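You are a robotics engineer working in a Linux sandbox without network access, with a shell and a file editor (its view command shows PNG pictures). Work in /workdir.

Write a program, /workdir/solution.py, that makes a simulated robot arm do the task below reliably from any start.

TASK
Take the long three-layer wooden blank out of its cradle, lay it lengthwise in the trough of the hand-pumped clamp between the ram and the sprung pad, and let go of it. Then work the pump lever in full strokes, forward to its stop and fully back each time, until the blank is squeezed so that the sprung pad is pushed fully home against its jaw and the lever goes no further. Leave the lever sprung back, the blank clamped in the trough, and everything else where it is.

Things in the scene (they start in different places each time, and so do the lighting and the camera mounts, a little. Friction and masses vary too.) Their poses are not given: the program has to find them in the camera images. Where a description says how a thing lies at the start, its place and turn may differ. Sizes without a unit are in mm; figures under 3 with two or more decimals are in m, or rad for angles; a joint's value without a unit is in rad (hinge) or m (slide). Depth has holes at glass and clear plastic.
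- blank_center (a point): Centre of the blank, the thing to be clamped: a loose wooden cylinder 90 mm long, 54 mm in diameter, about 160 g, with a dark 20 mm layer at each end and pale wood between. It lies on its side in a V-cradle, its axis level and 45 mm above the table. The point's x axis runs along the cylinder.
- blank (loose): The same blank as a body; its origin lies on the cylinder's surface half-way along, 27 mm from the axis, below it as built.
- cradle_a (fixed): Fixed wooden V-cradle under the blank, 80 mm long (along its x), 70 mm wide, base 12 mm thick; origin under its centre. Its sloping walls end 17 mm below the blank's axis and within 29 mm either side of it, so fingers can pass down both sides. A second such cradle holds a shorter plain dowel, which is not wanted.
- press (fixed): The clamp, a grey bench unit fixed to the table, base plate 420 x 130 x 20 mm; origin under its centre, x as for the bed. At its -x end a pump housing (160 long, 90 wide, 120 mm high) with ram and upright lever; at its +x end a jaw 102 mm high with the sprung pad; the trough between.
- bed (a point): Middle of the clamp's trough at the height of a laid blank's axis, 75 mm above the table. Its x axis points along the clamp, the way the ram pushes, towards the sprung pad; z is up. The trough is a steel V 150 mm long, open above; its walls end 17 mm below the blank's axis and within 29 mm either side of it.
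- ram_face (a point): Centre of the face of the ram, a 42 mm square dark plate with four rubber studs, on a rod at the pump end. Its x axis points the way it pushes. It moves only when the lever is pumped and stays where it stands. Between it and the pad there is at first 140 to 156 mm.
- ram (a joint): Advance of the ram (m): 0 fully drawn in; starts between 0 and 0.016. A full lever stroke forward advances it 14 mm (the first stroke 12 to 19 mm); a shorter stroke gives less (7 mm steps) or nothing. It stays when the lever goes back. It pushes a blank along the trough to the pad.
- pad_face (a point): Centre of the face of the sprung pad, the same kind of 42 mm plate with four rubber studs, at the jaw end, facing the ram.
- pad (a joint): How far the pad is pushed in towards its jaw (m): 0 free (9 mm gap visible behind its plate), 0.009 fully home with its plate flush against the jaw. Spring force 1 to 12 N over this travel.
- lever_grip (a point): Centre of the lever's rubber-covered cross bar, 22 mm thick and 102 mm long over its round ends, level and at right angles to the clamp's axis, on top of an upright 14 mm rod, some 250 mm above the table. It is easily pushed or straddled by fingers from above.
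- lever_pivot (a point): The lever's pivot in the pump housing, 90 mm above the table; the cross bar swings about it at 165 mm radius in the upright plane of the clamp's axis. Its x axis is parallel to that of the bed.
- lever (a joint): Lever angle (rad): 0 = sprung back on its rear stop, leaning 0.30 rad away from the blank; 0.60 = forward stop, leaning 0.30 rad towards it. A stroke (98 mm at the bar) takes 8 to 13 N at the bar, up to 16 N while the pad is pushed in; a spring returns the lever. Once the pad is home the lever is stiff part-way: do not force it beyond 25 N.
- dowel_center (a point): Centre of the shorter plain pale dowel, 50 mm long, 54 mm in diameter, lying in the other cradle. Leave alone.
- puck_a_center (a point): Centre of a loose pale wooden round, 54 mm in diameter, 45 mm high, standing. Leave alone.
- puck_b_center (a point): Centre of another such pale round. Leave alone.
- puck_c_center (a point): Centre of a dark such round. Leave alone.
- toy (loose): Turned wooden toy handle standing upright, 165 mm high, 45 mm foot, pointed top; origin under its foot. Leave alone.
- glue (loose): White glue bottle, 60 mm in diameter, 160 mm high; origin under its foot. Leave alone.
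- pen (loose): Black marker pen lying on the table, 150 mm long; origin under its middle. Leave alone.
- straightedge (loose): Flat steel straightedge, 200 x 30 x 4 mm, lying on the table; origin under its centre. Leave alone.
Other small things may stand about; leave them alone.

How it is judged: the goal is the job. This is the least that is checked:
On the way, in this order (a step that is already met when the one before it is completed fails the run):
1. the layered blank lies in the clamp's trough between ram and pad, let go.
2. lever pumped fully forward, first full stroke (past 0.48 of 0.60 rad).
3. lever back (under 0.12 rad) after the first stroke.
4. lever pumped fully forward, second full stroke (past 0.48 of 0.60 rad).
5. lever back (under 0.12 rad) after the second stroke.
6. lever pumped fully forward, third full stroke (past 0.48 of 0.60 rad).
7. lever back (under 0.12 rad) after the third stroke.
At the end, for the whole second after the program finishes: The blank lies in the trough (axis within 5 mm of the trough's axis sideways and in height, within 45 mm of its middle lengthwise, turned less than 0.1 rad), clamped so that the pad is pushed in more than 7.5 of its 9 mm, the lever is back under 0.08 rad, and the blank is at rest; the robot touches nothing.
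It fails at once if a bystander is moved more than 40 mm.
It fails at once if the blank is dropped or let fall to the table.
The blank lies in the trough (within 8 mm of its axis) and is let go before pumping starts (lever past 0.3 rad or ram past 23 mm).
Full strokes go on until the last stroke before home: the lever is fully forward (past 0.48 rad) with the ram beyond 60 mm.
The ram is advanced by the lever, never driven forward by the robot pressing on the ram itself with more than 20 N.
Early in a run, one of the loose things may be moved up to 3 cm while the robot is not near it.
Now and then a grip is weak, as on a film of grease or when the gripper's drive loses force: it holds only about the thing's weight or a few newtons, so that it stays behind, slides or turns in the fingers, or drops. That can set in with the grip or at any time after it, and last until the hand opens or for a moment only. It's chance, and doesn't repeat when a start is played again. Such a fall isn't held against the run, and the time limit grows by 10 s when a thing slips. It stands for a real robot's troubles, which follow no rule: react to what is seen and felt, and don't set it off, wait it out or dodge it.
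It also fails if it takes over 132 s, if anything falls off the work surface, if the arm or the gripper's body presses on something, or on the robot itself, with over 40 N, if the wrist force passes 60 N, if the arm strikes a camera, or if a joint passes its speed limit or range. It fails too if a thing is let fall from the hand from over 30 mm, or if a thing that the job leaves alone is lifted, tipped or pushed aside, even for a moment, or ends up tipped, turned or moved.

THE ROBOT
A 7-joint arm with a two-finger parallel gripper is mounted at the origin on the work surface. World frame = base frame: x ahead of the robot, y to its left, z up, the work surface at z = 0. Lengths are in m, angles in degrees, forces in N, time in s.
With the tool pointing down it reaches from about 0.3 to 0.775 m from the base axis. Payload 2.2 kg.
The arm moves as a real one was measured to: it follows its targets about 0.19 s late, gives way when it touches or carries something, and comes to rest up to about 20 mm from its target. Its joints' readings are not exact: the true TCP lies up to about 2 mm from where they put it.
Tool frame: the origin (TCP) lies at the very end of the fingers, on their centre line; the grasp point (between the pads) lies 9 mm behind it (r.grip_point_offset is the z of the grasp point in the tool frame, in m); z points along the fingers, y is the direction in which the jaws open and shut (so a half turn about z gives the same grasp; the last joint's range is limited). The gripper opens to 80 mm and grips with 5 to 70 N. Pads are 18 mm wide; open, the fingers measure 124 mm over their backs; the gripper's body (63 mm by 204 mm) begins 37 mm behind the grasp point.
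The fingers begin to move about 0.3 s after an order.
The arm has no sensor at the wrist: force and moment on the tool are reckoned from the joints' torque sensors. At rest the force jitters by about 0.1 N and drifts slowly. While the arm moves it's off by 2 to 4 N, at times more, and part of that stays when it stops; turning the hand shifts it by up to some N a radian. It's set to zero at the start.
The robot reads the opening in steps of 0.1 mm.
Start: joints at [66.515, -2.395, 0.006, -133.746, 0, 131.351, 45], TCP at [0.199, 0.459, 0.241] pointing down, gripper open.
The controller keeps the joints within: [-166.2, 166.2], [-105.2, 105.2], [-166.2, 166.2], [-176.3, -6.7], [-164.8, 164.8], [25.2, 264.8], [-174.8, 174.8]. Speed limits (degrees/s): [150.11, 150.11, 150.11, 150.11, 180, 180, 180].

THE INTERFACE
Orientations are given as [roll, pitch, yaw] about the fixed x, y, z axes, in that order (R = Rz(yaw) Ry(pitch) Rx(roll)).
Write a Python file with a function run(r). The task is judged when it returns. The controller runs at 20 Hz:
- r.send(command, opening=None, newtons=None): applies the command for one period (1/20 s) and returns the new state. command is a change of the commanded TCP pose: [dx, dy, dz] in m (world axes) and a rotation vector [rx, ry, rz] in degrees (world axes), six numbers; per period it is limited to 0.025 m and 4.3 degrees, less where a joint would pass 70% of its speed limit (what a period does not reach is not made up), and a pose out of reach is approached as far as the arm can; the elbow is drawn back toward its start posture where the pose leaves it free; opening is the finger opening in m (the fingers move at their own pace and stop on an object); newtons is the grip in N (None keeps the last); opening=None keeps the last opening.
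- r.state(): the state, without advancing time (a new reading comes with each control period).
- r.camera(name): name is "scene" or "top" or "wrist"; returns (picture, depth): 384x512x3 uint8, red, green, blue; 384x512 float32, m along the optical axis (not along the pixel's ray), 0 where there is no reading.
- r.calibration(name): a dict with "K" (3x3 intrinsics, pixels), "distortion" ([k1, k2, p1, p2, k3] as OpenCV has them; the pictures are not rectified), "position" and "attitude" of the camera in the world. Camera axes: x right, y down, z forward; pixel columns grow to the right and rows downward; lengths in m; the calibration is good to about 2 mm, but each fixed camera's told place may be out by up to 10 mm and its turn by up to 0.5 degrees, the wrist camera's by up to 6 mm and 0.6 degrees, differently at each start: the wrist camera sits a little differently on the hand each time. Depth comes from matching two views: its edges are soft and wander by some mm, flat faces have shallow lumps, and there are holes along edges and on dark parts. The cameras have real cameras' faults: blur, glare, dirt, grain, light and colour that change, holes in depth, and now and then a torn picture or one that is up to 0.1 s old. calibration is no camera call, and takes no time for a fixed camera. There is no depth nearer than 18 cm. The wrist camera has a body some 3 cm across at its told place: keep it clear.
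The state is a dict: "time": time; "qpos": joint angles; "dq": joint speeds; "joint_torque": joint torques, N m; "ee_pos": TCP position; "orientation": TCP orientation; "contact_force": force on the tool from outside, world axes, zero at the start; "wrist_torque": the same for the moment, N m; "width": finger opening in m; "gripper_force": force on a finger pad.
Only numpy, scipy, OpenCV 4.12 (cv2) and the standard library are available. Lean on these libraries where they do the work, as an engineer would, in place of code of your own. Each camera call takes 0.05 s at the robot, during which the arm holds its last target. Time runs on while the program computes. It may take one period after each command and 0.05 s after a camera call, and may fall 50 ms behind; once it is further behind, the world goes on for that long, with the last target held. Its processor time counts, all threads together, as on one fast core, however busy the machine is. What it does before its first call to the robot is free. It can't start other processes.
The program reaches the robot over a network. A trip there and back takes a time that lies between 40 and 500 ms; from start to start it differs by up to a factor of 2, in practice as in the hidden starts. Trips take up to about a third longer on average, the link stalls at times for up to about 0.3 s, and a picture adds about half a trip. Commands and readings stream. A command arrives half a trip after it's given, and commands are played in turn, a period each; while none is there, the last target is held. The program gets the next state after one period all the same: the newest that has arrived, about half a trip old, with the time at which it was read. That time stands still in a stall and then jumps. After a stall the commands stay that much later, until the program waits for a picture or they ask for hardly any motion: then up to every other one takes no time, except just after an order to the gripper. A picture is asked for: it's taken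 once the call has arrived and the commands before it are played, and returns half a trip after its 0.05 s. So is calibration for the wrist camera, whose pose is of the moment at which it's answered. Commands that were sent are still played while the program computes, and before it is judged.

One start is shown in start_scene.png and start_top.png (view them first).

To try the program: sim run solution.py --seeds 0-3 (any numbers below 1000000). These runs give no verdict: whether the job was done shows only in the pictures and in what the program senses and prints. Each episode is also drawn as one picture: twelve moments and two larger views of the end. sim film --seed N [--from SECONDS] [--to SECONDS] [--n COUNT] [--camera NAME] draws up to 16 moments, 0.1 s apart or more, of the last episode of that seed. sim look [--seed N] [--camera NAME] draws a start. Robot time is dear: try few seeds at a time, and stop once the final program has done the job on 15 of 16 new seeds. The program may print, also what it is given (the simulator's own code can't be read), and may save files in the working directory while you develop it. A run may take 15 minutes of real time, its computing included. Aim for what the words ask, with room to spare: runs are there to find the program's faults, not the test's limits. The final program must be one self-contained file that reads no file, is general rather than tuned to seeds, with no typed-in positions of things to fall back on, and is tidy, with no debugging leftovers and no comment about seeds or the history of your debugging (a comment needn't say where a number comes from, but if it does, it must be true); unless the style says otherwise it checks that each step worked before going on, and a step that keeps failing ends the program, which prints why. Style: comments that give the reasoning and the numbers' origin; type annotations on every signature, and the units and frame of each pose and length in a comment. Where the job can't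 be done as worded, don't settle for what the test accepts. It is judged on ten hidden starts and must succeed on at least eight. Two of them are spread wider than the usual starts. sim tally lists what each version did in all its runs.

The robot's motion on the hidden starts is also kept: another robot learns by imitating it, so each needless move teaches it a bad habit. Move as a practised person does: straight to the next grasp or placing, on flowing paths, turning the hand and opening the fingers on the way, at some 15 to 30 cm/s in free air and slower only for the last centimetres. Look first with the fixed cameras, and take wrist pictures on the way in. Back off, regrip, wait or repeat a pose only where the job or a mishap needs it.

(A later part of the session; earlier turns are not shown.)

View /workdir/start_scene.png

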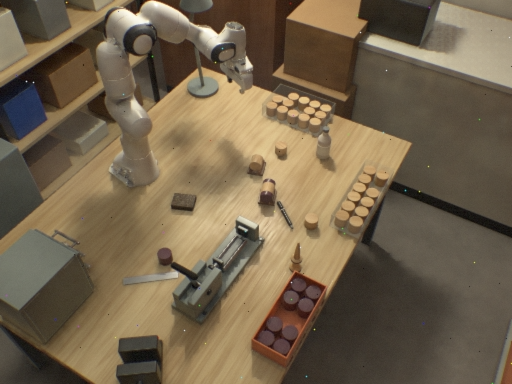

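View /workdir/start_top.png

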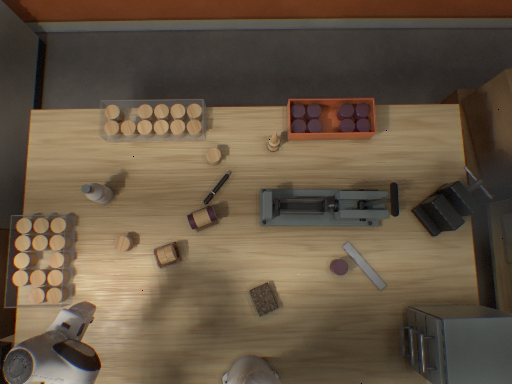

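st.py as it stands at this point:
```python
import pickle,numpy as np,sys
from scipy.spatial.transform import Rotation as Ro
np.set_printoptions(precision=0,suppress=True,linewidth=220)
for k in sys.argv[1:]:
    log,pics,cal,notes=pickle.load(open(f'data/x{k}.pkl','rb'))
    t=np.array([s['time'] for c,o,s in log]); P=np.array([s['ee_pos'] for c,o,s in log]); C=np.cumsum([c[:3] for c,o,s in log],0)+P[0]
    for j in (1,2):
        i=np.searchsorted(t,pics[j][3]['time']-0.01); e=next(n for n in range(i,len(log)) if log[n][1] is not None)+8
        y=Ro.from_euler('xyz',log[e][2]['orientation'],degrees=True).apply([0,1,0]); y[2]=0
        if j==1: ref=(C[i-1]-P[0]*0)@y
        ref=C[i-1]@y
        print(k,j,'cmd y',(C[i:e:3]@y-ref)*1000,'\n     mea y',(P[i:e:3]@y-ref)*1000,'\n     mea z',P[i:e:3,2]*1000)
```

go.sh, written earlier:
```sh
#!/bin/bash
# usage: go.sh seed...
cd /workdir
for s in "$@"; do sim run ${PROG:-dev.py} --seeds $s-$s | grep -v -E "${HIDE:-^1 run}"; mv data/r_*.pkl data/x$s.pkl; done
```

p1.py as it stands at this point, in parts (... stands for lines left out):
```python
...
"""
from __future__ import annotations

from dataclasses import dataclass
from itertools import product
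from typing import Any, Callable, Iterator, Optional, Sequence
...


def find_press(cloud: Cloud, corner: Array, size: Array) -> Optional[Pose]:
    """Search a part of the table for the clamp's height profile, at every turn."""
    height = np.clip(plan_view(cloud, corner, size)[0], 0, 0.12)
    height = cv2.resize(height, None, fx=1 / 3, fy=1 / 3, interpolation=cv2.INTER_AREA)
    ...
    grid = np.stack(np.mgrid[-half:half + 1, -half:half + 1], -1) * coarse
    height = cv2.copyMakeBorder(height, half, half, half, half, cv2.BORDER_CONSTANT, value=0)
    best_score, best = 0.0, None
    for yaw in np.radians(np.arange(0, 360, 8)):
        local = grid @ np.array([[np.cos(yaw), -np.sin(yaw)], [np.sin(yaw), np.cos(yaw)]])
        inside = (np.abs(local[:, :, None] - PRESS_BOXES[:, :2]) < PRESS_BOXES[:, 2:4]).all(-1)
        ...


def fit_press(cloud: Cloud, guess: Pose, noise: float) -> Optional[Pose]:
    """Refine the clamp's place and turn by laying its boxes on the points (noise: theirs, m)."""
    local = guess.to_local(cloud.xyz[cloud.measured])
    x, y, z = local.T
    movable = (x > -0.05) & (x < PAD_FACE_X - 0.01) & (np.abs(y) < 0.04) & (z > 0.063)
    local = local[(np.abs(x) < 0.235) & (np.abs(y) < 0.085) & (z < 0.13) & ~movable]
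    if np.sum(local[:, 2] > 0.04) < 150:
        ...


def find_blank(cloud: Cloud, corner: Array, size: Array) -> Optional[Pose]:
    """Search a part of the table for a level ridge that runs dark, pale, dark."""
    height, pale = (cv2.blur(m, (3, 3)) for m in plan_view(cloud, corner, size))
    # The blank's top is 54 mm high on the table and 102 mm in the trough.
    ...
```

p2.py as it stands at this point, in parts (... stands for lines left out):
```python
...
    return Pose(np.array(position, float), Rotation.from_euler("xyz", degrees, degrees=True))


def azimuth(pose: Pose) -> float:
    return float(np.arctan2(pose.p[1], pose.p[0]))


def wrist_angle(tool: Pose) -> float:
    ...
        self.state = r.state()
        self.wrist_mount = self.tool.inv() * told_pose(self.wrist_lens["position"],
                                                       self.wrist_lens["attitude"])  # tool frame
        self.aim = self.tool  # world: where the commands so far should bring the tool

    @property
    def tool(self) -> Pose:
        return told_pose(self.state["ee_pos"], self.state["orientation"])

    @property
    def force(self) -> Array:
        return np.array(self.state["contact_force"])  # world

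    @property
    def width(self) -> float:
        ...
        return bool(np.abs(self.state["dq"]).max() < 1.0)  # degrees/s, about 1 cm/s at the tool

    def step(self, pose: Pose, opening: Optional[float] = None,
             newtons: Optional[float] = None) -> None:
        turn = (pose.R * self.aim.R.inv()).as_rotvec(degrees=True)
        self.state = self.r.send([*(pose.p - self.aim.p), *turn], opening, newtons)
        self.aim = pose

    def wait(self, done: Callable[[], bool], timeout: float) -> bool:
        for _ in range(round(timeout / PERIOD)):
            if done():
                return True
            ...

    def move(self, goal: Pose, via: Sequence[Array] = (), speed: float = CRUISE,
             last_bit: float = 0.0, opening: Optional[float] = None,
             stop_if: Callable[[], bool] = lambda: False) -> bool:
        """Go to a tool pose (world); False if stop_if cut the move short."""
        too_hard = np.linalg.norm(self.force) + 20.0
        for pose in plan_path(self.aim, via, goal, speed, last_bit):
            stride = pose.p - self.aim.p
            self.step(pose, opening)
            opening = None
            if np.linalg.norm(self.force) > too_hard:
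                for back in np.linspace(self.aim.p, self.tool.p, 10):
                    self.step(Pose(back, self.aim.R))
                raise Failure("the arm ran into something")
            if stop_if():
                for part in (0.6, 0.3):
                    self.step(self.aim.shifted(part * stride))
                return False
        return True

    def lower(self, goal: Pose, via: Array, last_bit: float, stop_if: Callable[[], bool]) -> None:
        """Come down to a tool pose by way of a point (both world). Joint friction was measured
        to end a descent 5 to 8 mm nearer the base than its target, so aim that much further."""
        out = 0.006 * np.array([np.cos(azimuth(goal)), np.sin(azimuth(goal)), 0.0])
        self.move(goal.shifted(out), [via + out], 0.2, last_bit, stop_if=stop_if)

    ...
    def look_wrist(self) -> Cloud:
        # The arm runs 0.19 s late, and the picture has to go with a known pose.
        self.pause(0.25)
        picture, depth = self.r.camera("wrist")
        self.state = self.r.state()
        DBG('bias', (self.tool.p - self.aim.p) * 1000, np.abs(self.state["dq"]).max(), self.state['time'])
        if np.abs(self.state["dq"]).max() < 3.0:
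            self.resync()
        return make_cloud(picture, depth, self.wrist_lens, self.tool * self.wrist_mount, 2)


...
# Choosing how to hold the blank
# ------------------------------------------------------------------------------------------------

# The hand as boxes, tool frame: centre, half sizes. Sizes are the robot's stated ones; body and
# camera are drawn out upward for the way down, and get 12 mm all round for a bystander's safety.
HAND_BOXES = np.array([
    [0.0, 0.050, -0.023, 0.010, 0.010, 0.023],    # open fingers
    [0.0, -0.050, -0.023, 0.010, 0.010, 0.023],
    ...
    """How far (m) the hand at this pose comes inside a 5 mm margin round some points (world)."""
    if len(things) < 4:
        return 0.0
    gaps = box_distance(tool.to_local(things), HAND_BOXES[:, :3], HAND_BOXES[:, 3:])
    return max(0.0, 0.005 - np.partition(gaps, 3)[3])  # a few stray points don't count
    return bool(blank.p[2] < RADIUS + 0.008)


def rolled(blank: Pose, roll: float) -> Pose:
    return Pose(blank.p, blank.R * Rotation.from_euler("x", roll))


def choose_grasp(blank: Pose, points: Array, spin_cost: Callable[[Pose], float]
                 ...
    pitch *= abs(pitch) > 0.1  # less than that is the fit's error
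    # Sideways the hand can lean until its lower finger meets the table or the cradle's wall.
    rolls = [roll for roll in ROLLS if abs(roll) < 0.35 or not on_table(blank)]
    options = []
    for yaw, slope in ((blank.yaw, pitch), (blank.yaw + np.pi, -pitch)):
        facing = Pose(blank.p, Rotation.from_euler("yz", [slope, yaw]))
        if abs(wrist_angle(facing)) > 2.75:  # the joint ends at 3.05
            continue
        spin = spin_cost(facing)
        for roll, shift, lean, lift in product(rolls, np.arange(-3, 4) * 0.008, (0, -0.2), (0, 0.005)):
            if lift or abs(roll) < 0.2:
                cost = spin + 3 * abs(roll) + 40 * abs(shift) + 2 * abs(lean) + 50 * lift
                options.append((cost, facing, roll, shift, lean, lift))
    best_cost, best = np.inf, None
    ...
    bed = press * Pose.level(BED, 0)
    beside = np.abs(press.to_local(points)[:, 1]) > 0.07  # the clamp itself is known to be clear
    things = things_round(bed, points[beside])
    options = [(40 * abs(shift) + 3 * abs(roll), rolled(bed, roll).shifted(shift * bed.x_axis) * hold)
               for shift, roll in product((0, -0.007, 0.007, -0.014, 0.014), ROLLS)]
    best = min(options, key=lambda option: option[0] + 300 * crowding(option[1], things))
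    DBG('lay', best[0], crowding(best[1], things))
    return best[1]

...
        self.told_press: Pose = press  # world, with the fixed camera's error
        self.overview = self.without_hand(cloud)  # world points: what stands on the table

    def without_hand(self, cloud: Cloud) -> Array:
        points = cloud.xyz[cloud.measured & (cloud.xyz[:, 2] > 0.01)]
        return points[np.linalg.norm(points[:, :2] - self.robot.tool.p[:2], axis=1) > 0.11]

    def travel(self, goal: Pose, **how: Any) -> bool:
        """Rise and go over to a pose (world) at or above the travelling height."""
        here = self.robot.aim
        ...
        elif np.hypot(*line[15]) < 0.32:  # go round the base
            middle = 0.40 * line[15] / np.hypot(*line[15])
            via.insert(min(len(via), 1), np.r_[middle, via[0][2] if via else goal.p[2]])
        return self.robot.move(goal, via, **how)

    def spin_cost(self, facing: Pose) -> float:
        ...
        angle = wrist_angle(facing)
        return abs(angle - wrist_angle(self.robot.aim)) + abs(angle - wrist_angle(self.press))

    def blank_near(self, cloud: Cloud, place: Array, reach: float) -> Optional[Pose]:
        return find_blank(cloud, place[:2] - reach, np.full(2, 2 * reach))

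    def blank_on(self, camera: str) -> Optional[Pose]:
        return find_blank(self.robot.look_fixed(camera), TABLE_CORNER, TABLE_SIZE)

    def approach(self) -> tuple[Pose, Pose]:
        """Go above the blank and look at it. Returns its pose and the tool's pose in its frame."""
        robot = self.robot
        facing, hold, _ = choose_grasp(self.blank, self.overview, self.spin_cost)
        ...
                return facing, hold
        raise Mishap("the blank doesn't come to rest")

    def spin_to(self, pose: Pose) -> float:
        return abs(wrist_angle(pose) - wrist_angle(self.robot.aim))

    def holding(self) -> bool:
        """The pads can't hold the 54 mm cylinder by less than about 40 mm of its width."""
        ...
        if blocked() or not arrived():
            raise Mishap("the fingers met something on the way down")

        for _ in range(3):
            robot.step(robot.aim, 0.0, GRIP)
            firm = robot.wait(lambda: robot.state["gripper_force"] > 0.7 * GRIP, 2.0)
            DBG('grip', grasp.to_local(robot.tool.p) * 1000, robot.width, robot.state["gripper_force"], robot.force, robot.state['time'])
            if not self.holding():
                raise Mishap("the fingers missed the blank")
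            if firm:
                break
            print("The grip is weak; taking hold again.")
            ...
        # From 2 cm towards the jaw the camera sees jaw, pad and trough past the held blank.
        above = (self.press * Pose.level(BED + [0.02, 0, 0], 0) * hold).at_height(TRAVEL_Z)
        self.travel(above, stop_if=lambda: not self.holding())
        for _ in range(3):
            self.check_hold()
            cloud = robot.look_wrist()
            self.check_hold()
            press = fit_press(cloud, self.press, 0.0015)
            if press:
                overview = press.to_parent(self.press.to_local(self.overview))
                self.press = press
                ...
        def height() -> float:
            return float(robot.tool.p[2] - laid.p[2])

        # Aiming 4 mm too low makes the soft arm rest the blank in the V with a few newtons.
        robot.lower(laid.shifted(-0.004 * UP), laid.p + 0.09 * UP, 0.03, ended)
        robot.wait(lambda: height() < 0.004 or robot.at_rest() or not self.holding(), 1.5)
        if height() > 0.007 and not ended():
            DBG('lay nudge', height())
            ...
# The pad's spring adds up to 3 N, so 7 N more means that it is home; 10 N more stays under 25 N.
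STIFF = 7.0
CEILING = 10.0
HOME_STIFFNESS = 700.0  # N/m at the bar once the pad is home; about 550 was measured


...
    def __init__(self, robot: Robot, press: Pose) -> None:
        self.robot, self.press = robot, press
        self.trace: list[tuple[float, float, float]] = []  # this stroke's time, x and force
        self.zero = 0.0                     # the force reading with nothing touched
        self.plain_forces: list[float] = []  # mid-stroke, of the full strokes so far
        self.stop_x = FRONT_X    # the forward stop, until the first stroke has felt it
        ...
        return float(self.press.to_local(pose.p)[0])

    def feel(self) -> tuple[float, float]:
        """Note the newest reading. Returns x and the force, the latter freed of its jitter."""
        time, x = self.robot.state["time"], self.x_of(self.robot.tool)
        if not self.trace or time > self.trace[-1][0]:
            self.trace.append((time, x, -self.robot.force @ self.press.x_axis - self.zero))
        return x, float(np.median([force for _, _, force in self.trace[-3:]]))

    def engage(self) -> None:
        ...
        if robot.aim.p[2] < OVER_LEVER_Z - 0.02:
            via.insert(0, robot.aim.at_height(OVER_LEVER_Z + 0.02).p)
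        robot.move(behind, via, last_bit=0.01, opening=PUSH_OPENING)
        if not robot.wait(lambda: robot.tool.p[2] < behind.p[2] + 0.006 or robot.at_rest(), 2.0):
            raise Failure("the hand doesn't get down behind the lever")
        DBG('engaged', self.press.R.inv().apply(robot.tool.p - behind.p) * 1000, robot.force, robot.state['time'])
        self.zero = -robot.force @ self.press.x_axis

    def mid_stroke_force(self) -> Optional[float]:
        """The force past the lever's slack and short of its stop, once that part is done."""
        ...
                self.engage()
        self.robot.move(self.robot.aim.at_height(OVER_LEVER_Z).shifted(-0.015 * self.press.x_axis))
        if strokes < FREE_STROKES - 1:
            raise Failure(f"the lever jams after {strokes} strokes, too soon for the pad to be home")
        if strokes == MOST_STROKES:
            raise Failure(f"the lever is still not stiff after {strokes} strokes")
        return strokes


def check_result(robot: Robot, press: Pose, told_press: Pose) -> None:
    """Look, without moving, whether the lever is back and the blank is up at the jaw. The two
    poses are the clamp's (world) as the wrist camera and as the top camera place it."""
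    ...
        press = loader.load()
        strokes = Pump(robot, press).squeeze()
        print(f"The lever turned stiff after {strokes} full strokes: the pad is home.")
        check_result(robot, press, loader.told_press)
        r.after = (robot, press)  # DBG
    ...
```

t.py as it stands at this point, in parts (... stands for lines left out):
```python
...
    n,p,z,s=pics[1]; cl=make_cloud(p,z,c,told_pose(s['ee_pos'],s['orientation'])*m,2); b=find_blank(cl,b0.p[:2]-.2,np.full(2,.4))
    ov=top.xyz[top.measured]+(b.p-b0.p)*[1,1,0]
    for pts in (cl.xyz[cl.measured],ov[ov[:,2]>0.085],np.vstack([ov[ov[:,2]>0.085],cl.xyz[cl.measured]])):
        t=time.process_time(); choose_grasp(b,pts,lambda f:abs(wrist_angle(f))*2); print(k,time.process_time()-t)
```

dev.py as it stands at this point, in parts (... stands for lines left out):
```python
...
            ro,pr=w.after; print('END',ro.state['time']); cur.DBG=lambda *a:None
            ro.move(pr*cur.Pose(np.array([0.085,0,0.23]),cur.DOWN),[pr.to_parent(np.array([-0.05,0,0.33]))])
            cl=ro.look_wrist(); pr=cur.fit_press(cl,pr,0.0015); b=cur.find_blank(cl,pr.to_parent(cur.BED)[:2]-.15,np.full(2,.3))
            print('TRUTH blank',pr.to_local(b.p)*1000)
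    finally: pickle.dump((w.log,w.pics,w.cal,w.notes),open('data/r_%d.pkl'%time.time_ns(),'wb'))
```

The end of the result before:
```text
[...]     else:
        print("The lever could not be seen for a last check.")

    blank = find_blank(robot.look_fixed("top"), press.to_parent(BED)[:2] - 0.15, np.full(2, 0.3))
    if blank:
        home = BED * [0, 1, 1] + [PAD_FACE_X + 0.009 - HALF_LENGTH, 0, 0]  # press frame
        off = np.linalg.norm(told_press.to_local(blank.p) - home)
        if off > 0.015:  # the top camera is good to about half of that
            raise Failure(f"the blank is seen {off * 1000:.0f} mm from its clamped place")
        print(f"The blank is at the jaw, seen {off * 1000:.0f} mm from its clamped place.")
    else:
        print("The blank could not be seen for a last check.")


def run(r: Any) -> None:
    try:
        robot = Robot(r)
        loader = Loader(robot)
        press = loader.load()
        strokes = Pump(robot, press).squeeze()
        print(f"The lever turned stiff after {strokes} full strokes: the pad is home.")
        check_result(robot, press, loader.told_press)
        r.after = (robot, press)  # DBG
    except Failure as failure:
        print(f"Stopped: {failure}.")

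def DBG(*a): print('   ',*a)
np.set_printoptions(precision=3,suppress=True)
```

```bash
cd /workdir; python3 - <<'E'
import re
def rep(s,a,b):
    assert s.count(a)==1,(s.count(a),a)
    return s.replace(a,b)
def between(s,a,b,new):
    i=s.index(a); j=s.index(b,i); return s[:i]+new+s[j:]
s=open('p1.py').read().rstrip('\n')+'\n\n\n'+open('p2.py').read()
s=s[:s.index('def DBG')].rstrip('\n')+'\n'
s='\n'.join(l for l in s.split('\n') if 'DBG' not in l and 'note = (' not in l)
s=rep(s,"from dataclasses","from collections import deque\nfrom dataclasses")
s=rep(s,'''should bring the tool
''','''should bring the tool
        self.forces = deque([self.state["contact_force"]], maxlen=3)  # the newest readings
''')
s=rep(s,'''        return np.array(self.state["contact_force"])  # world
''','''        """The force on the tool (world), without the one-reading spikes of a first touch."""
        return np.median(self.forces, axis=0)
''')
s=rep(s,'''        self.state = self.r.send([*(pose.p - self.aim.p), *turn], opening, newtons)
        self.aim = pose
''','''        state = self.r.send([*(pose.p - self.aim.p), *turn], opening, newtons)
        if state["time"] > self.state["time"]:  # a stalled link repeats its last reading
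            self.forces.append(state["contact_force"])
        self.state, self.aim = state, pose
''')
s=rep(s,'''             newtons: Optional[float] = None) -> None:
''','''             newtons: Optional[float] = None) -> None:
        """Command a tool pose (world) for one period."""
''')
s=between(s,"            if np.linalg.norm(self.force) > too_hard:","    def lower(",'''            if stop_if():
                for part in (0.6, 0.3):
                    self.step(self.aim.shifted(part * stride))
                return
            if np.linalg.norm(self.force) > too_hard:
                for back in np.linspace(self.aim.p, self.tool.p, 10):
                    self.step(Pose(back, self.aim.R))
                raise Failure("the arm ran into something")

''')
s=rep(s,'''lambda: False) -> bool:
        """Go to a tool pose (world); False if stop_if cut the move short."""''','''lambda: False) -> None:
        """Go to a tool pose (world) as plan_path lays it out, unless stop_if cuts that short."""''')
s=rep(s,"**how: Any) -> bool:","**how: Any) -> None:"); s=rep(s,"return self.robot.move(goal, via, **how)","self.robot.move(goal, via, **how)")
s=between(s,'''        picture, depth = self.r.camera("wrist")''',"        return make_cloud(picture, depth, self.wrist",'''        for _ in range(3):
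            picture, depth = self.r.camera("wrist")
            self.state = self.r.state()
            if np.abs(self.state["dq"]).max() < 3.0:  # degrees/s
                self.resync()
                break
''')
s=between(s,"        robot.wait(lambda: height() < 0.004","        self.check_hold()\n        # A blank that sank",'''        robot.wait(settled, 1.5)
        if height() > 0.007 and not ended():  # it hangs in the air still
            robot.move(robot.aim.shifted(-height() * UP), last_bit=0.03, stop_if=ended)
            robot.pause(0.3)
            robot.wait(settled, 1.5)
''')
s=rep(s,'''        # Aiming 4 mm''','''        def settled() -> bool:
            return height() < 0.004 or robot.at_rest() or not self.holding()

        # Aiming 4 mm''')
s=rep(s,'''Returns x and the force, the latter freed of its jitter."""''','''Returns x and the force."""''')
s=rep(s,"return x, float(np.median([force for _, _, force in self.trace[-3:]]))","return x, self.trace[-1][2]")
s=rep(s,'''        if not robot.wait(lambda: robot.tool.p[2] < behind.p[2] + 0.006 or robot.at_rest(), 2.0):
''','''        robot.wait(lambda: robot.tool.p[2] < behind.p[2] + 0.006 or robot.at_rest(), 2.0)
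        if robot.tool.p[2] > behind.p[2] + 0.012:  # too high for the fingers to stay on the bar
            robot.move(robot.aim.shifted((behind.p[2] - robot.tool.p[2]) * UP))
        if not robot.wait(lambda: robot.tool.p[2] <= behind.p[2] + 0.012, 1.5):
''')
s=s.replace("about 550 was measured","500 to 650 were measured")
s=between(s,"# The hand as boxes","HAND_BOXES",'''# The hand as boxes, tool frame: centre, half sizes. Body and camera are drawn out upward to cover
# the way down, and are some 12 mm wider on each side than stated, for the bystanders' safety.
''')
s=rep(s,'''        for roll, shift, lean, lift in product(rolls, np.arange(-3, 4) * 0.008, (0, -0.2), (0, 0.005)):
            if lift or abs(roll) < 0.2:
''','''        for roll, shift, lean, lift in product(rolls, shifts, (0, -0.2), (0, 0.005)):
            if lift or abs(roll) < 0.2:  # a strong lean needs the higher hold
''')
s=rep(s,"    options = []\n","    shifts = np.arange(-3, 4) * 0.008  # along the blank; the pads stay well on it\n    options = []\n")
s=rep(s,'''    options = [(40 * abs(shift) + 3 * abs(roll), rolled(bed, roll).shifted(shift * bed.x_axis) * hold)
''','''    options = [(40 * abs(shift) + 3 * abs(roll),
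                rolled(bed, roll).shifted(shift * bed.x_axis) * hold)
''')
s=rep(s,'''    best = min(options, key=lambda option: option[0] + 300 * crowding(option[1], things))
    return best[1]''','''    return min(options, key=lambda option: option[0] + 300 * crowding(option[1], things))[1]''')
s=rep(s,'''f"the lever jams after {strokes} strokes, too soon for the pad to be home"''','''f"the lever jams after {strokes} strokes, before the pad can be home"''')
s=rep(s,'''        self.zero = 0.0                     # the''','''        self.zero = 0.0          # the''')
s=rep(s,'''def rolled(blank: Pose, roll: float) -> Pose:
''','''def rolled(blank: Pose, roll: float) -> Pose:
    """The same blank (world) with its frame turned about its axis."""
''')
s=rep(s,'''def azimuth(pose: Pose) -> float:
''','''def azimuth(pose: Pose) -> float:
    """The direction of a world pose as seen from the base."""
''')
s=rep(s,'''reach: float) -> Optional[Pose]:
''','''reach: float) -> Optional[Pose]:
        """The blank's pose (world), if it is within reach (m) of a place (world)."""
''')
s=rep(s,'''    def spin_to(self, pose: Pose) -> float:
''','''    def spin_to(self, pose: Pose) -> float:
        """How far (rad) the last joint has to turn to a tool pose (world)."""
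''')
s=rep(s,'''    def without_hand(self, cloud: Cloud) -> Array:
''','''    def without_hand(self, cloud: Cloud) -> Array:
        """The points (world) above the table, less those of the robot's own hand."""
''')
s=rep(s,'''Returns its pose and the tool's pose in its frame."""''','''Returns its pose (world) and the grasp: the tool's
        pose in the blank's frame."""''')
s=rep(s,'''    """Search a part of the table for the clamp's height profile, at every turn."""''','''    """The clamp's pose (world), found by its height profile at every turn, in the part of the
    table that corner (world xy) and size give."""''')
s=rep(s,'''    """Search a part of the table for a level ridge that runs dark, pale, dark."""''','''    """The blank's pose (world), found as a level ridge that runs dark, pale, dark, in the part
    of the table that corner (world xy) and size give."""''')
s=rep(s,'''Refine the clamp's place and turn by laying its boxes on the points (noise: theirs, m).''','''Refine the clamp's pose (world) by laying its boxes on the points (noise: theirs, m).''')
s=rep(s,"    movable = (x","    # Ram and blank have no fixed place, so what stands between housing and pad is left out.\n    movable = (x")
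s=rep(s,"np.arange(0, 360, 8)):","np.arange(0, 360, 8)):")
open('solution.py','w').write(s)
E
awk 'length>100{print FILENAME": "FNR": "length}' solution.py; python3 -m py_compile solution.py; python3 -m pyflakes solution.py 2>&1 | head; sed -n '560,790p' solution.py
cat > dev.py <<'E'
import pickle,sys,time
import numpy as np
sys.path.insert(0,'/workdir')
np.set_printoptions(precision=2,suppress=True)
class W:
    def __init__(s,r): s.r=r; s.log=[]; s.pics=[]; s.cal={}; s.notes={}
    def send(s,c,opening=None,newtons=None):
        st=s.r.send(c,opening,newtons); s.log.append((list(c),opening,st)); return st
    def state(s): return s.r.state()
    def camera(s,n):
        p,z=s.r.camera(n); s.pics.append((n,p,z,s.r.state())); return p,z
    def calibration(s,n):
        c=s.r.calibration(n); s.cal[n]=(c,s.r.state()); return c
def run(r):
    import solution as S
    w=W(r); got=[]
    def spy(o,n,f):
        g=getattr(o,n)
        def h(*a,**k):
            out=g(*a,**k); f(a,out); return out
        setattr(o,n,h)
    spy(S,'check_result',lambda a,o:got.append(a))
    spy(S,'choose_grasp',lambda a,o:print('grasp',o[0].R.as_euler('xyz'),o[1].p*1000,'tight %.1f'%(o[2]*1000)))
    spy(S.Loader,'pick',lambda a,o:print('hold',o.p*1000,a[0].robot.width))
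    spy(S.Loader,'set_down',lambda a,o:print('laid',a[1].R.as_euler('xyz'),a[1].to_local(a[0].robot.tool.p)*1000,a[0].robot.force))
    spy(S.Pump,'engage',lambda a,o:w.notes.update(press=dict(p=a[0].press.p,yaw=a[0].press.yaw),t=a[0].robot.state['time']))
    try:
        S.run(w)
        if got:
            ro,pr,_=got[0]; print('END',ro.state['time'])
            ro.move(pr*S.Pose(np.array([0.085,0,0.23]),S.DOWN),[pr.to_parent(np.array([-0.05,0,0.33]))])
            cl=ro.look_wrist(); pr=S.fit_press(cl,pr,0.0015); b=S.find_blank(cl,pr.to_parent(S.BED)[:2]-.15,np.full(2,.3))
            print('TRUTH blank',pr.to_local(b.p)*1000)
    finally: pickle.dump((w.log,w.pics,w.cal,w.notes),open('data/r_%d.pkl'%time.time_ns(),'wb'))
E
./go.sh 104 105 106; python3 st.py 104 105 106; python3 plot.py data/x105.pkl
```

View /workdir/pics/a.png

```text
    """Finds the clamp and the blank, and brings the blank into the trough."""

    def __init__(self, robot: Robot) -> None:
        self.robot = robot
        self.start = robot.aim  # world: out of the fixed cameras' way
        press = blank = None
        for name in ("top", "top", "scene", "top"):  # now and then a picture is torn
            cloud = robot.look_fixed(name)
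            press = press or find_press(cloud, TABLE_CORNER, TABLE_SIZE)
            blank = blank or find_blank(cloud, TABLE_CORNER, TABLE_SIZE)
            if press and blank:
                break
        else:
            raise Failure(f"the fixed cameras don't show the {'blank' if press else 'clamp'}")
        self.press: Pose = press  # world
        self.blank: Pose = blank  # world
        self.told_press: Pose = press  # world, with the fixed camera's error
        self.overview = self.without_hand(cloud)  # world points: what stands on the table

    def without_hand(self, cloud: Cloud) -> Array:
        """The points (world) above the table, less those of the robot's own hand."""
        points = cloud.xyz[cloud.measured & (cloud.xyz[:, 2] > 0.01)]
        return points[np.linalg.norm(points[:, :2] - self.robot.tool.p[:2], axis=1) > 0.11]

    def travel(self, goal: Pose, **how: Any) -> None:
        """Rise and go over to a pose (world) at or above the travelling height."""
        here = self.robot.aim
        bar = self.press.to_parent(PIVOT + [-0.05, 0, 0])
        line = np.linspace(here.p, goal.p, 31)[:, :2]
        rise = TRAVEL_Z - here.p[2]  # out along the fingers, the way the hand came in
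        via = [here.to_parent(-rise * UP)] if rise > 0.03 else []
        if np.linalg.norm(line - bar[:2], axis=1).min() < 0.14:
            via = [pose.at_height(OVER_LEVER_Z + 0.03).p for pose in (here, goal)]
        if np.hypot(*here.p[:2]) < 0.30:  # the arm can't fold up enough to rise straight here
            outward = 0.33 / np.hypot(*here.p[:2])
            via[:1] = [point * [outward, outward, 1] for point in via[:1]]
        elif np.hypot(*line[15]) < 0.32:  # go round the base
            middle = 0.40 * line[15] / np.hypot(*line[15])
            via.insert(min(len(via), 1), np.r_[middle, via[0][2] if via else goal.p[2]])
        self.robot.move(goal, via, **how)

    def spin_cost(self, facing: Pose) -> float:
        """How far (rad) the last joint has to turn to a grasp and on from there to the trough."""
        angle = wrist_angle(facing)
        return abs(angle - wrist_angle(self.robot.aim)) + abs(angle - wrist_angle(self.press))

    def blank_near(self, cloud: Cloud, place: Array, reach: float) -> Optional[Pose]:
        """The blank's pose (world), if it is within reach (m) of a place (world)."""
        return find_blank(cloud, place[:2] - reach, np.full(2, 2 * reach))

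    def blank_on(self, camera: str) -> Optional[Pose]:
        return find_blank(self.robot.look_fixed(camera), TABLE_CORNER, TABLE_SIZE)

    def approach(self) -> tuple[Pose, Pose]:
        """Go above the blank and look at it. Returns its pose (world) and the grasp: the tool's
        pose in the blank's frame."""
        robot = self.robot
        facing, hold, _ = choose_grasp(self.blank, self.overview, self.spin_cost)
        for _ in range(6):
            # Stopping a little to the camera's side shows what stands where the camera comes down.
            above = Pose.level([*facing.p[:2], TRAVEL_Z], facing.yaw) * Pose([0.03, 0, 0], DOWN)
            radius = np.hypot(*above.p[:2])
            above.p[:2] *= np.clip(radius, 0.33, REACH - 0.03) / radius
            if np.linalg.norm(above.p - robot.aim.p) > 0.04 or self.spin_to(above) > 0.6:
                self.travel(above, opening=OPEN)
            cloud = robot.look_wrist()
            seen = self.blank_near(cloud, self.blank.p, 0.2)
            if seen is None:
                cloud = robot.look_wrist()
                seen = self.blank_near(cloud, self.blank.p, 0.2)
            if seen is None:
                raise Mishap("the blank is not where it was seen")
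            error, self.blank = (seen.p - self.blank.p) * [1, 1, 0], seen
            # Up to 2 cm of the difference is the fixed camera's own error, common to all it saw.
            overview = self.overview + (error if np.linalg.norm(error) < 0.02 else 0)
            points = np.vstack([overview[overview[:, 2] > 0.085], cloud.xyz[cloud.measured]])
            facing, hold, tight = choose_grasp(seen, points, self.spin_cost)
            # A blank that fell may still be rolling: two looks have to agree.
            steady = np.linalg.norm(error) < (0.004 if on_table(seen) else 0.06)
            if steady and self.spin_to(facing) < 0.6:
                if tight > 0.02:
                    raise Failure("the blank lies where the hand can't get at it")
                return facing, hold
        raise Mishap("the blank doesn't come to rest")

    def spin_to(self, pose: Pose) -> float:
        """How far (rad) the last joint has to turn to a tool pose (world)."""
        return abs(wrist_angle(pose) - wrist_angle(self.robot.aim))

    def holding(self) -> bool:
        """The pads can't hold the 54 mm cylinder by less than about 40 mm of its width."""
        return 0.040 < self.robot.width < 0.062

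    def let_go(self) -> None:
        self.robot.step(self.robot.aim, OPEN)
        if not self.robot.wait(lambda: self.robot.width > 0.062, 3.0):
            raise Failure("the fingers don't open")

    def pick(self) -> Pose:
        """Take hold of the blank. Returns the tool's pose in the blank's frame."""
        robot = self.robot
        facing, hold = self.approach()
        grasp = facing * hold
        calm = robot.force[2]

        def blocked() -> bool:
            return robot.force[2] - calm > 9.0  # the reading is off by up to 4 N on the move

        def arrived() -> bool:
            miss = np.abs(grasp.to_local(robot.tool.p))
            return bool((miss < [0.010, 0.006, 0.005]).all())  # the fingers have 13 mm each side

        robot.lower(grasp, grasp.to_parent(-0.11 * UP), 0.015, blocked)
        robot.wait(lambda: arrived() or blocked() or robot.at_rest(), 1.5)
        if not arrived() and not blocked():
            robot.resync()
            robot.move(robot.aim.shifted(grasp.p - robot.tool.p), stop_if=blocked)
            robot.wait(lambda: arrived() or blocked(), 1.2)
        if blocked() or not arrived():
            raise Mishap("the fingers met something on the way down")

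        for _ in range(3):
            robot.step(robot.aim, 0.0, GRIP)
            firm = robot.wait(lambda: robot.state["gripper_force"] > 0.7 * GRIP, 2.0)
            if not self.holding():
                raise Mishap("the fingers missed the blank")
            if firm:
                break
            print("The grip is weak; taking hold again.")
            self.let_go()
        else:
            raise Failure("the grip stays weak")
        # Closing centres the blank between the pads; lengthwise and in height it stays as it lay.
        return Pose(facing.to_local(robot.tool.p) * [1, 0, 1], hold.R)

    def check_hold(self) -> None:
        if not self.holding():
            raise Slip("the blank slipped from the fingers")

    def carry(self, hold: Pose) -> Pose:
        """Bring the blank above the trough and look at the clamp from there (hold: the tool in
        the blank's frame). Returns the tool's pose (world) with the blank laid."""
        robot = self.robot
        # From 2 cm towards the jaw the camera sees jaw, pad and trough past the held blank.
        above = (self.press * Pose.level(BED + [0.02, 0, 0], 0) * hold).at_height(TRAVEL_Z)
        self.travel(above, stop_if=lambda: not self.holding())
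        for _ in range(3):
            self.check_hold()
            cloud = robot.look_wrist()
            self.check_hold()
            press = fit_press(cloud, self.press, 0.0015)
            if press:
                overview = press.to_parent(self.press.to_local(self.overview))
                self.press = press
                return choose_laying(press, hold, np.vstack([overview, cloud.xyz[cloud.measured]]))
        raise Failure("the wrist camera doesn't show the clamp")

    def set_down(self, laid: Pose) -> bool:
        """Lower the blank until the trough bears it (laid: the tool's pose for that, world).
        False if it comes to stand on top of the ram or the pad."""
        robot = self.robot
        calm = robot.force[2]

        def ended() -> bool:  # 6 N is more than the reading's error on the move
            return robot.force[2] - calm > 6.0 or not self.holding()

        def height() -> float:
            return float(robot.tool.p[2] - laid.p[2])

        def settled() -> bool:
            return height() < 0.004 or robot.at_rest() or not self.holding()

        # Aiming 4 mm too low makes the soft arm rest the blank in the V with a few newtons.
        robot.lower(laid.shifted(-0.004 * UP), laid.p + 0.09 * UP, 0.03, ended)
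        robot.wait(settled, 1.5)
        if height() > 0.007 and not ended():  # it hangs in the air still
            robot.move(robot.aim.shifted(-height() * UP), last_bit=0.03, stop_if=ended)
            robot.pause(0.3)
            robot.wait(settled, 1.5)
        self.check_hold()
        # A blank that sank in the fingers lands up to 25 mm early, one on ram or pad 48 mm.
        return height() < 0.032

    def lay(self, hold: Pose) -> None:
        """Carry the blank to the trough, set it down and let go (hold: tool in blank frame)."""
        robot = self.robot
        laid = self.carry(hold)
        for shift in (0.0, -0.018, 0.018):  # it may have slid lengthwise in the fingers
            if self.set_down(laid.shifted(shift * self.press.x_axis)):
                break
            robot.move(laid.shifted(0.09 * UP))
        else:
            raise Failure("the blank doesn't go in between ram and pad")
        if robot.tool.p[2] - robot.aim.p[2] > 0.015:  # or the hand would spring down as it opens
            robot.move(robot.aim.at_height(robot.tool.p[2] - 0.008))
        self.let_go()

    def inspect(self) -> None:
        """Look at the blank and the whole clamp from a pose on the way to the lever."""
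        view = self.press * Pose(np.array([0.0, 0.0, OVER_LEVER_Z]), DOWN)
        self.travel(view)
        for _ in range(3):
            cloud = self.robot.look_wrist()
            press = fit_press(cloud, self.press, 0.0015)
            blank = self.blank_near(cloud, self.press.to_parent(BED), 0.15)
            if press and blank:
                self.press, self.blank = press, blank
                return
        raise Mishap("the blank is not to be seen in the clamp")

    def in_trough(self, tolerance: float) -> bool:
        """Whether the blank lies along the trough, within tolerance (m) of its axis."""
        off = self.press.to_local(self.blank.p) - BED
        aligned = np.linalg.norm(np.cross(self.blank.x_axis, self.press.x_axis)) < 20 * tolerance
        return bool(aligned and abs(off[0]) < 0.045 and np.abs(off[1:]).max() < tolerance)

    def search(self) -> None:
        """Find the blank after a mishap: from where the hand is, else with the arm drawn back."""
        robot = self.robot
        robot.move(robot.aim.at_height(max(robot.aim.p[2], TRAVEL_Z)), opening=OPEN)
        blank = self.blank_near(robot.look_wrist(), robot.tool.p, 0.35)
        blank = blank or self.blank_on("top") or self.blank_on("scene")
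        if blank is None:
            self.travel(self.start)
            robot.pause(0.2)
            blank = self.blank_on("top") or self.blank_on("scene") or self.blank_on("top")
        if blank is None:
            raise Failure("the blank is not to be seen lying on its side within reach")
        self.blank = blank

    def load(self) -> Pose:
seed 104: ran (41.83 s, 0.7 s of it while the program computed)
  peaks (forces smoothed over 0.04 s; joint_speed as a share of its limit): {'wrist_N': 21.54, 'joint_speed': 0.44}
  printed:
    grasp [-0.42  0.    1.53] [ 0.  0. -4.] tight 0.0
    grasp [-0.42  0.    1.55] [ 0.  0. -4.] tight 0.0
    hold [-0.15 -0.   -2.17] 0.053392
    laid [3.14 0.   1.36] [ 2.45  0.39 -3.06] [ 0.02  0.59 -1.85]
    The lever turned stiff after 5 full strokes: the pad is home.
    The lever is back, at -0.00 rad.
    The blank is at the jaw, seen 2 mm from its clamped place.
    END 37.8
    TRUTH blank [109.75   0.84  74.59]
seed 104 drawn, picture: /workdir/pics/film_33_104.png
seed 105: ran (46.39 s, 0.62 s of it while the program computed)
  peaks (forces smoothed over 0.04 s; joint_speed as a share of its limit): {'wrist_N': 19.21, 'joint_speed': 0.46}
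  printed:
    grasp [0.   0.   1.64] [ 0.  0. -9.] tight 0.0
    grasp [0.   0.   1.65] [ 0.  0. -9.] tight 0.0
    hold [  1.87   0.   -10.26] 0.053392
    laid [3.14 0.   1.6 ] [ 1.63 -1.   -3.6 ] [-1.5  -0.07 -1.73]
    The lever turned stiff after 5 full strokes: the pad is home.
    The lever is back, at -0.01 rad.
    The blank is at the jaw, seen 4 mm from its clamped place.
    END 42.0167
    TRUTH blank [110.16  -0.38  74.34]
seed 105 drawn, picture: /workdir/pics/film_34_105.png
seed 106: ran (44.35 s, 0.62 s of it while the program computed)
  peaks (forces smoothed over 0.04 s; joint_speed as a share of its limit): {'wrist_N': 20.92, 'joint_speed': 0.27}
  printed:
    grasp [0.   0.   1.13] [ 0.  0. -9.] tight 0.0
    grasp [0.   0.   1.18] [ 0.  0. -9.] tight 0.0
    hold [ 0.89  0.   -8.7 ] 0.053392
    laid [3.14 0.   1.57] [ 0.9  -2.35 -3.53] [-1.03 -0.95 -0.56]
    The lever turned stiff after 5 full strokes: the pad is home.
    The lever is back, at -0.01 rad.
    The blank is at the jaw, seen 3 mm from its clamped place.
    END 40.0083
    TRUTH blank [110.3    1.86  74.78]
seed 106 drawn, picture: /workdir/pics/film_35_106.png
104 1 cmd y [ -0.  -3. -10. -15. -15. -11.  -5.   0.   3.   5.   6.   6.   6.   6.   6.   6.] 
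     mea y [ -2.  -2.  -2.  -2.  -1.   3.  -3. -15. -16. -12.  -8.  -5.  -3.  -1.  -1.  -0.] 
     mea z [206. 207. 207. 206. 204. 180. 150. 121.  94.  72.  55.  47.  44.  42.  41.  41.]
104 2 cmd y [0. 1. 3. 4. 5. 6. 6. 6. 6. 6. 6. 6. 6. 6. 6.] 
     mea y [-4. -4. -4. -4. -5. -3.  0.  1.  1.  0.  0.  1.  0.  1.  2.] 
     mea z [203. 204. 204. 203. 198. 183. 153. 123.  99.  87.  84.  81.  76.  73.  73.]
105 1 cmd y [0. 1. 2. 4. 5. 6. 6. 6. 6. 6. 6. 6. 6. 6. 6.] 
     mea y [-3. -3. -3. -3. -3. -4. -3.  1.  2.  2.  1. -1. -2. -2. -2.] 
     mea z [206. 207. 206. 206. 205. 199. 187. 159. 123.  97.  69.  47.  40.  38.  35.]
105 2 cmd y [0. 0. 1. 2. 2. 2. 2. 2. 3. 3. 3. 3. 3. 3. 3. 3. 3. 3.] 
     mea y [ 2.  2.  2.  2.  2. -0. -2. -2. -3. -3. -4. -4. -4. -4. -4. -4. -4. -4.] 
     mea z [203. 203. 203. 203. 202. 196. 183. 159. 149.  99.  84.  82.  81.  77.  71.  67.  67.  67.]
106 1 cmd y [0. 0. 2. 3. 4. 4. 4. 4. 4. 4. 4. 4. 4. 4. 4.] 
     mea y [-3. -2. -3. -3. -3. -2.  1.  2.  2.  2.  0. -1. -1. -1. -2.] 
     mea z [207. 207. 207. 206. 203. 190. 165. 133. 102.  76.  55.  44.  40.  38.  36.]
106 2 cmd y [0. 1. 4. 6. 7. 8. 8. 8. 8. 8. 8. 8. 8. 8. 8. 8.] 
     mea y [ 3.  3.  3.  3.  3.  2.  2.  2.  2.  0.  0.  1.  1. -0. -0. -0.] 
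     mea z [202. 202. 202. 202. 199. 190. 163. 133. 105.  86.  81.  78.  75.  68.  66.  66.]
```

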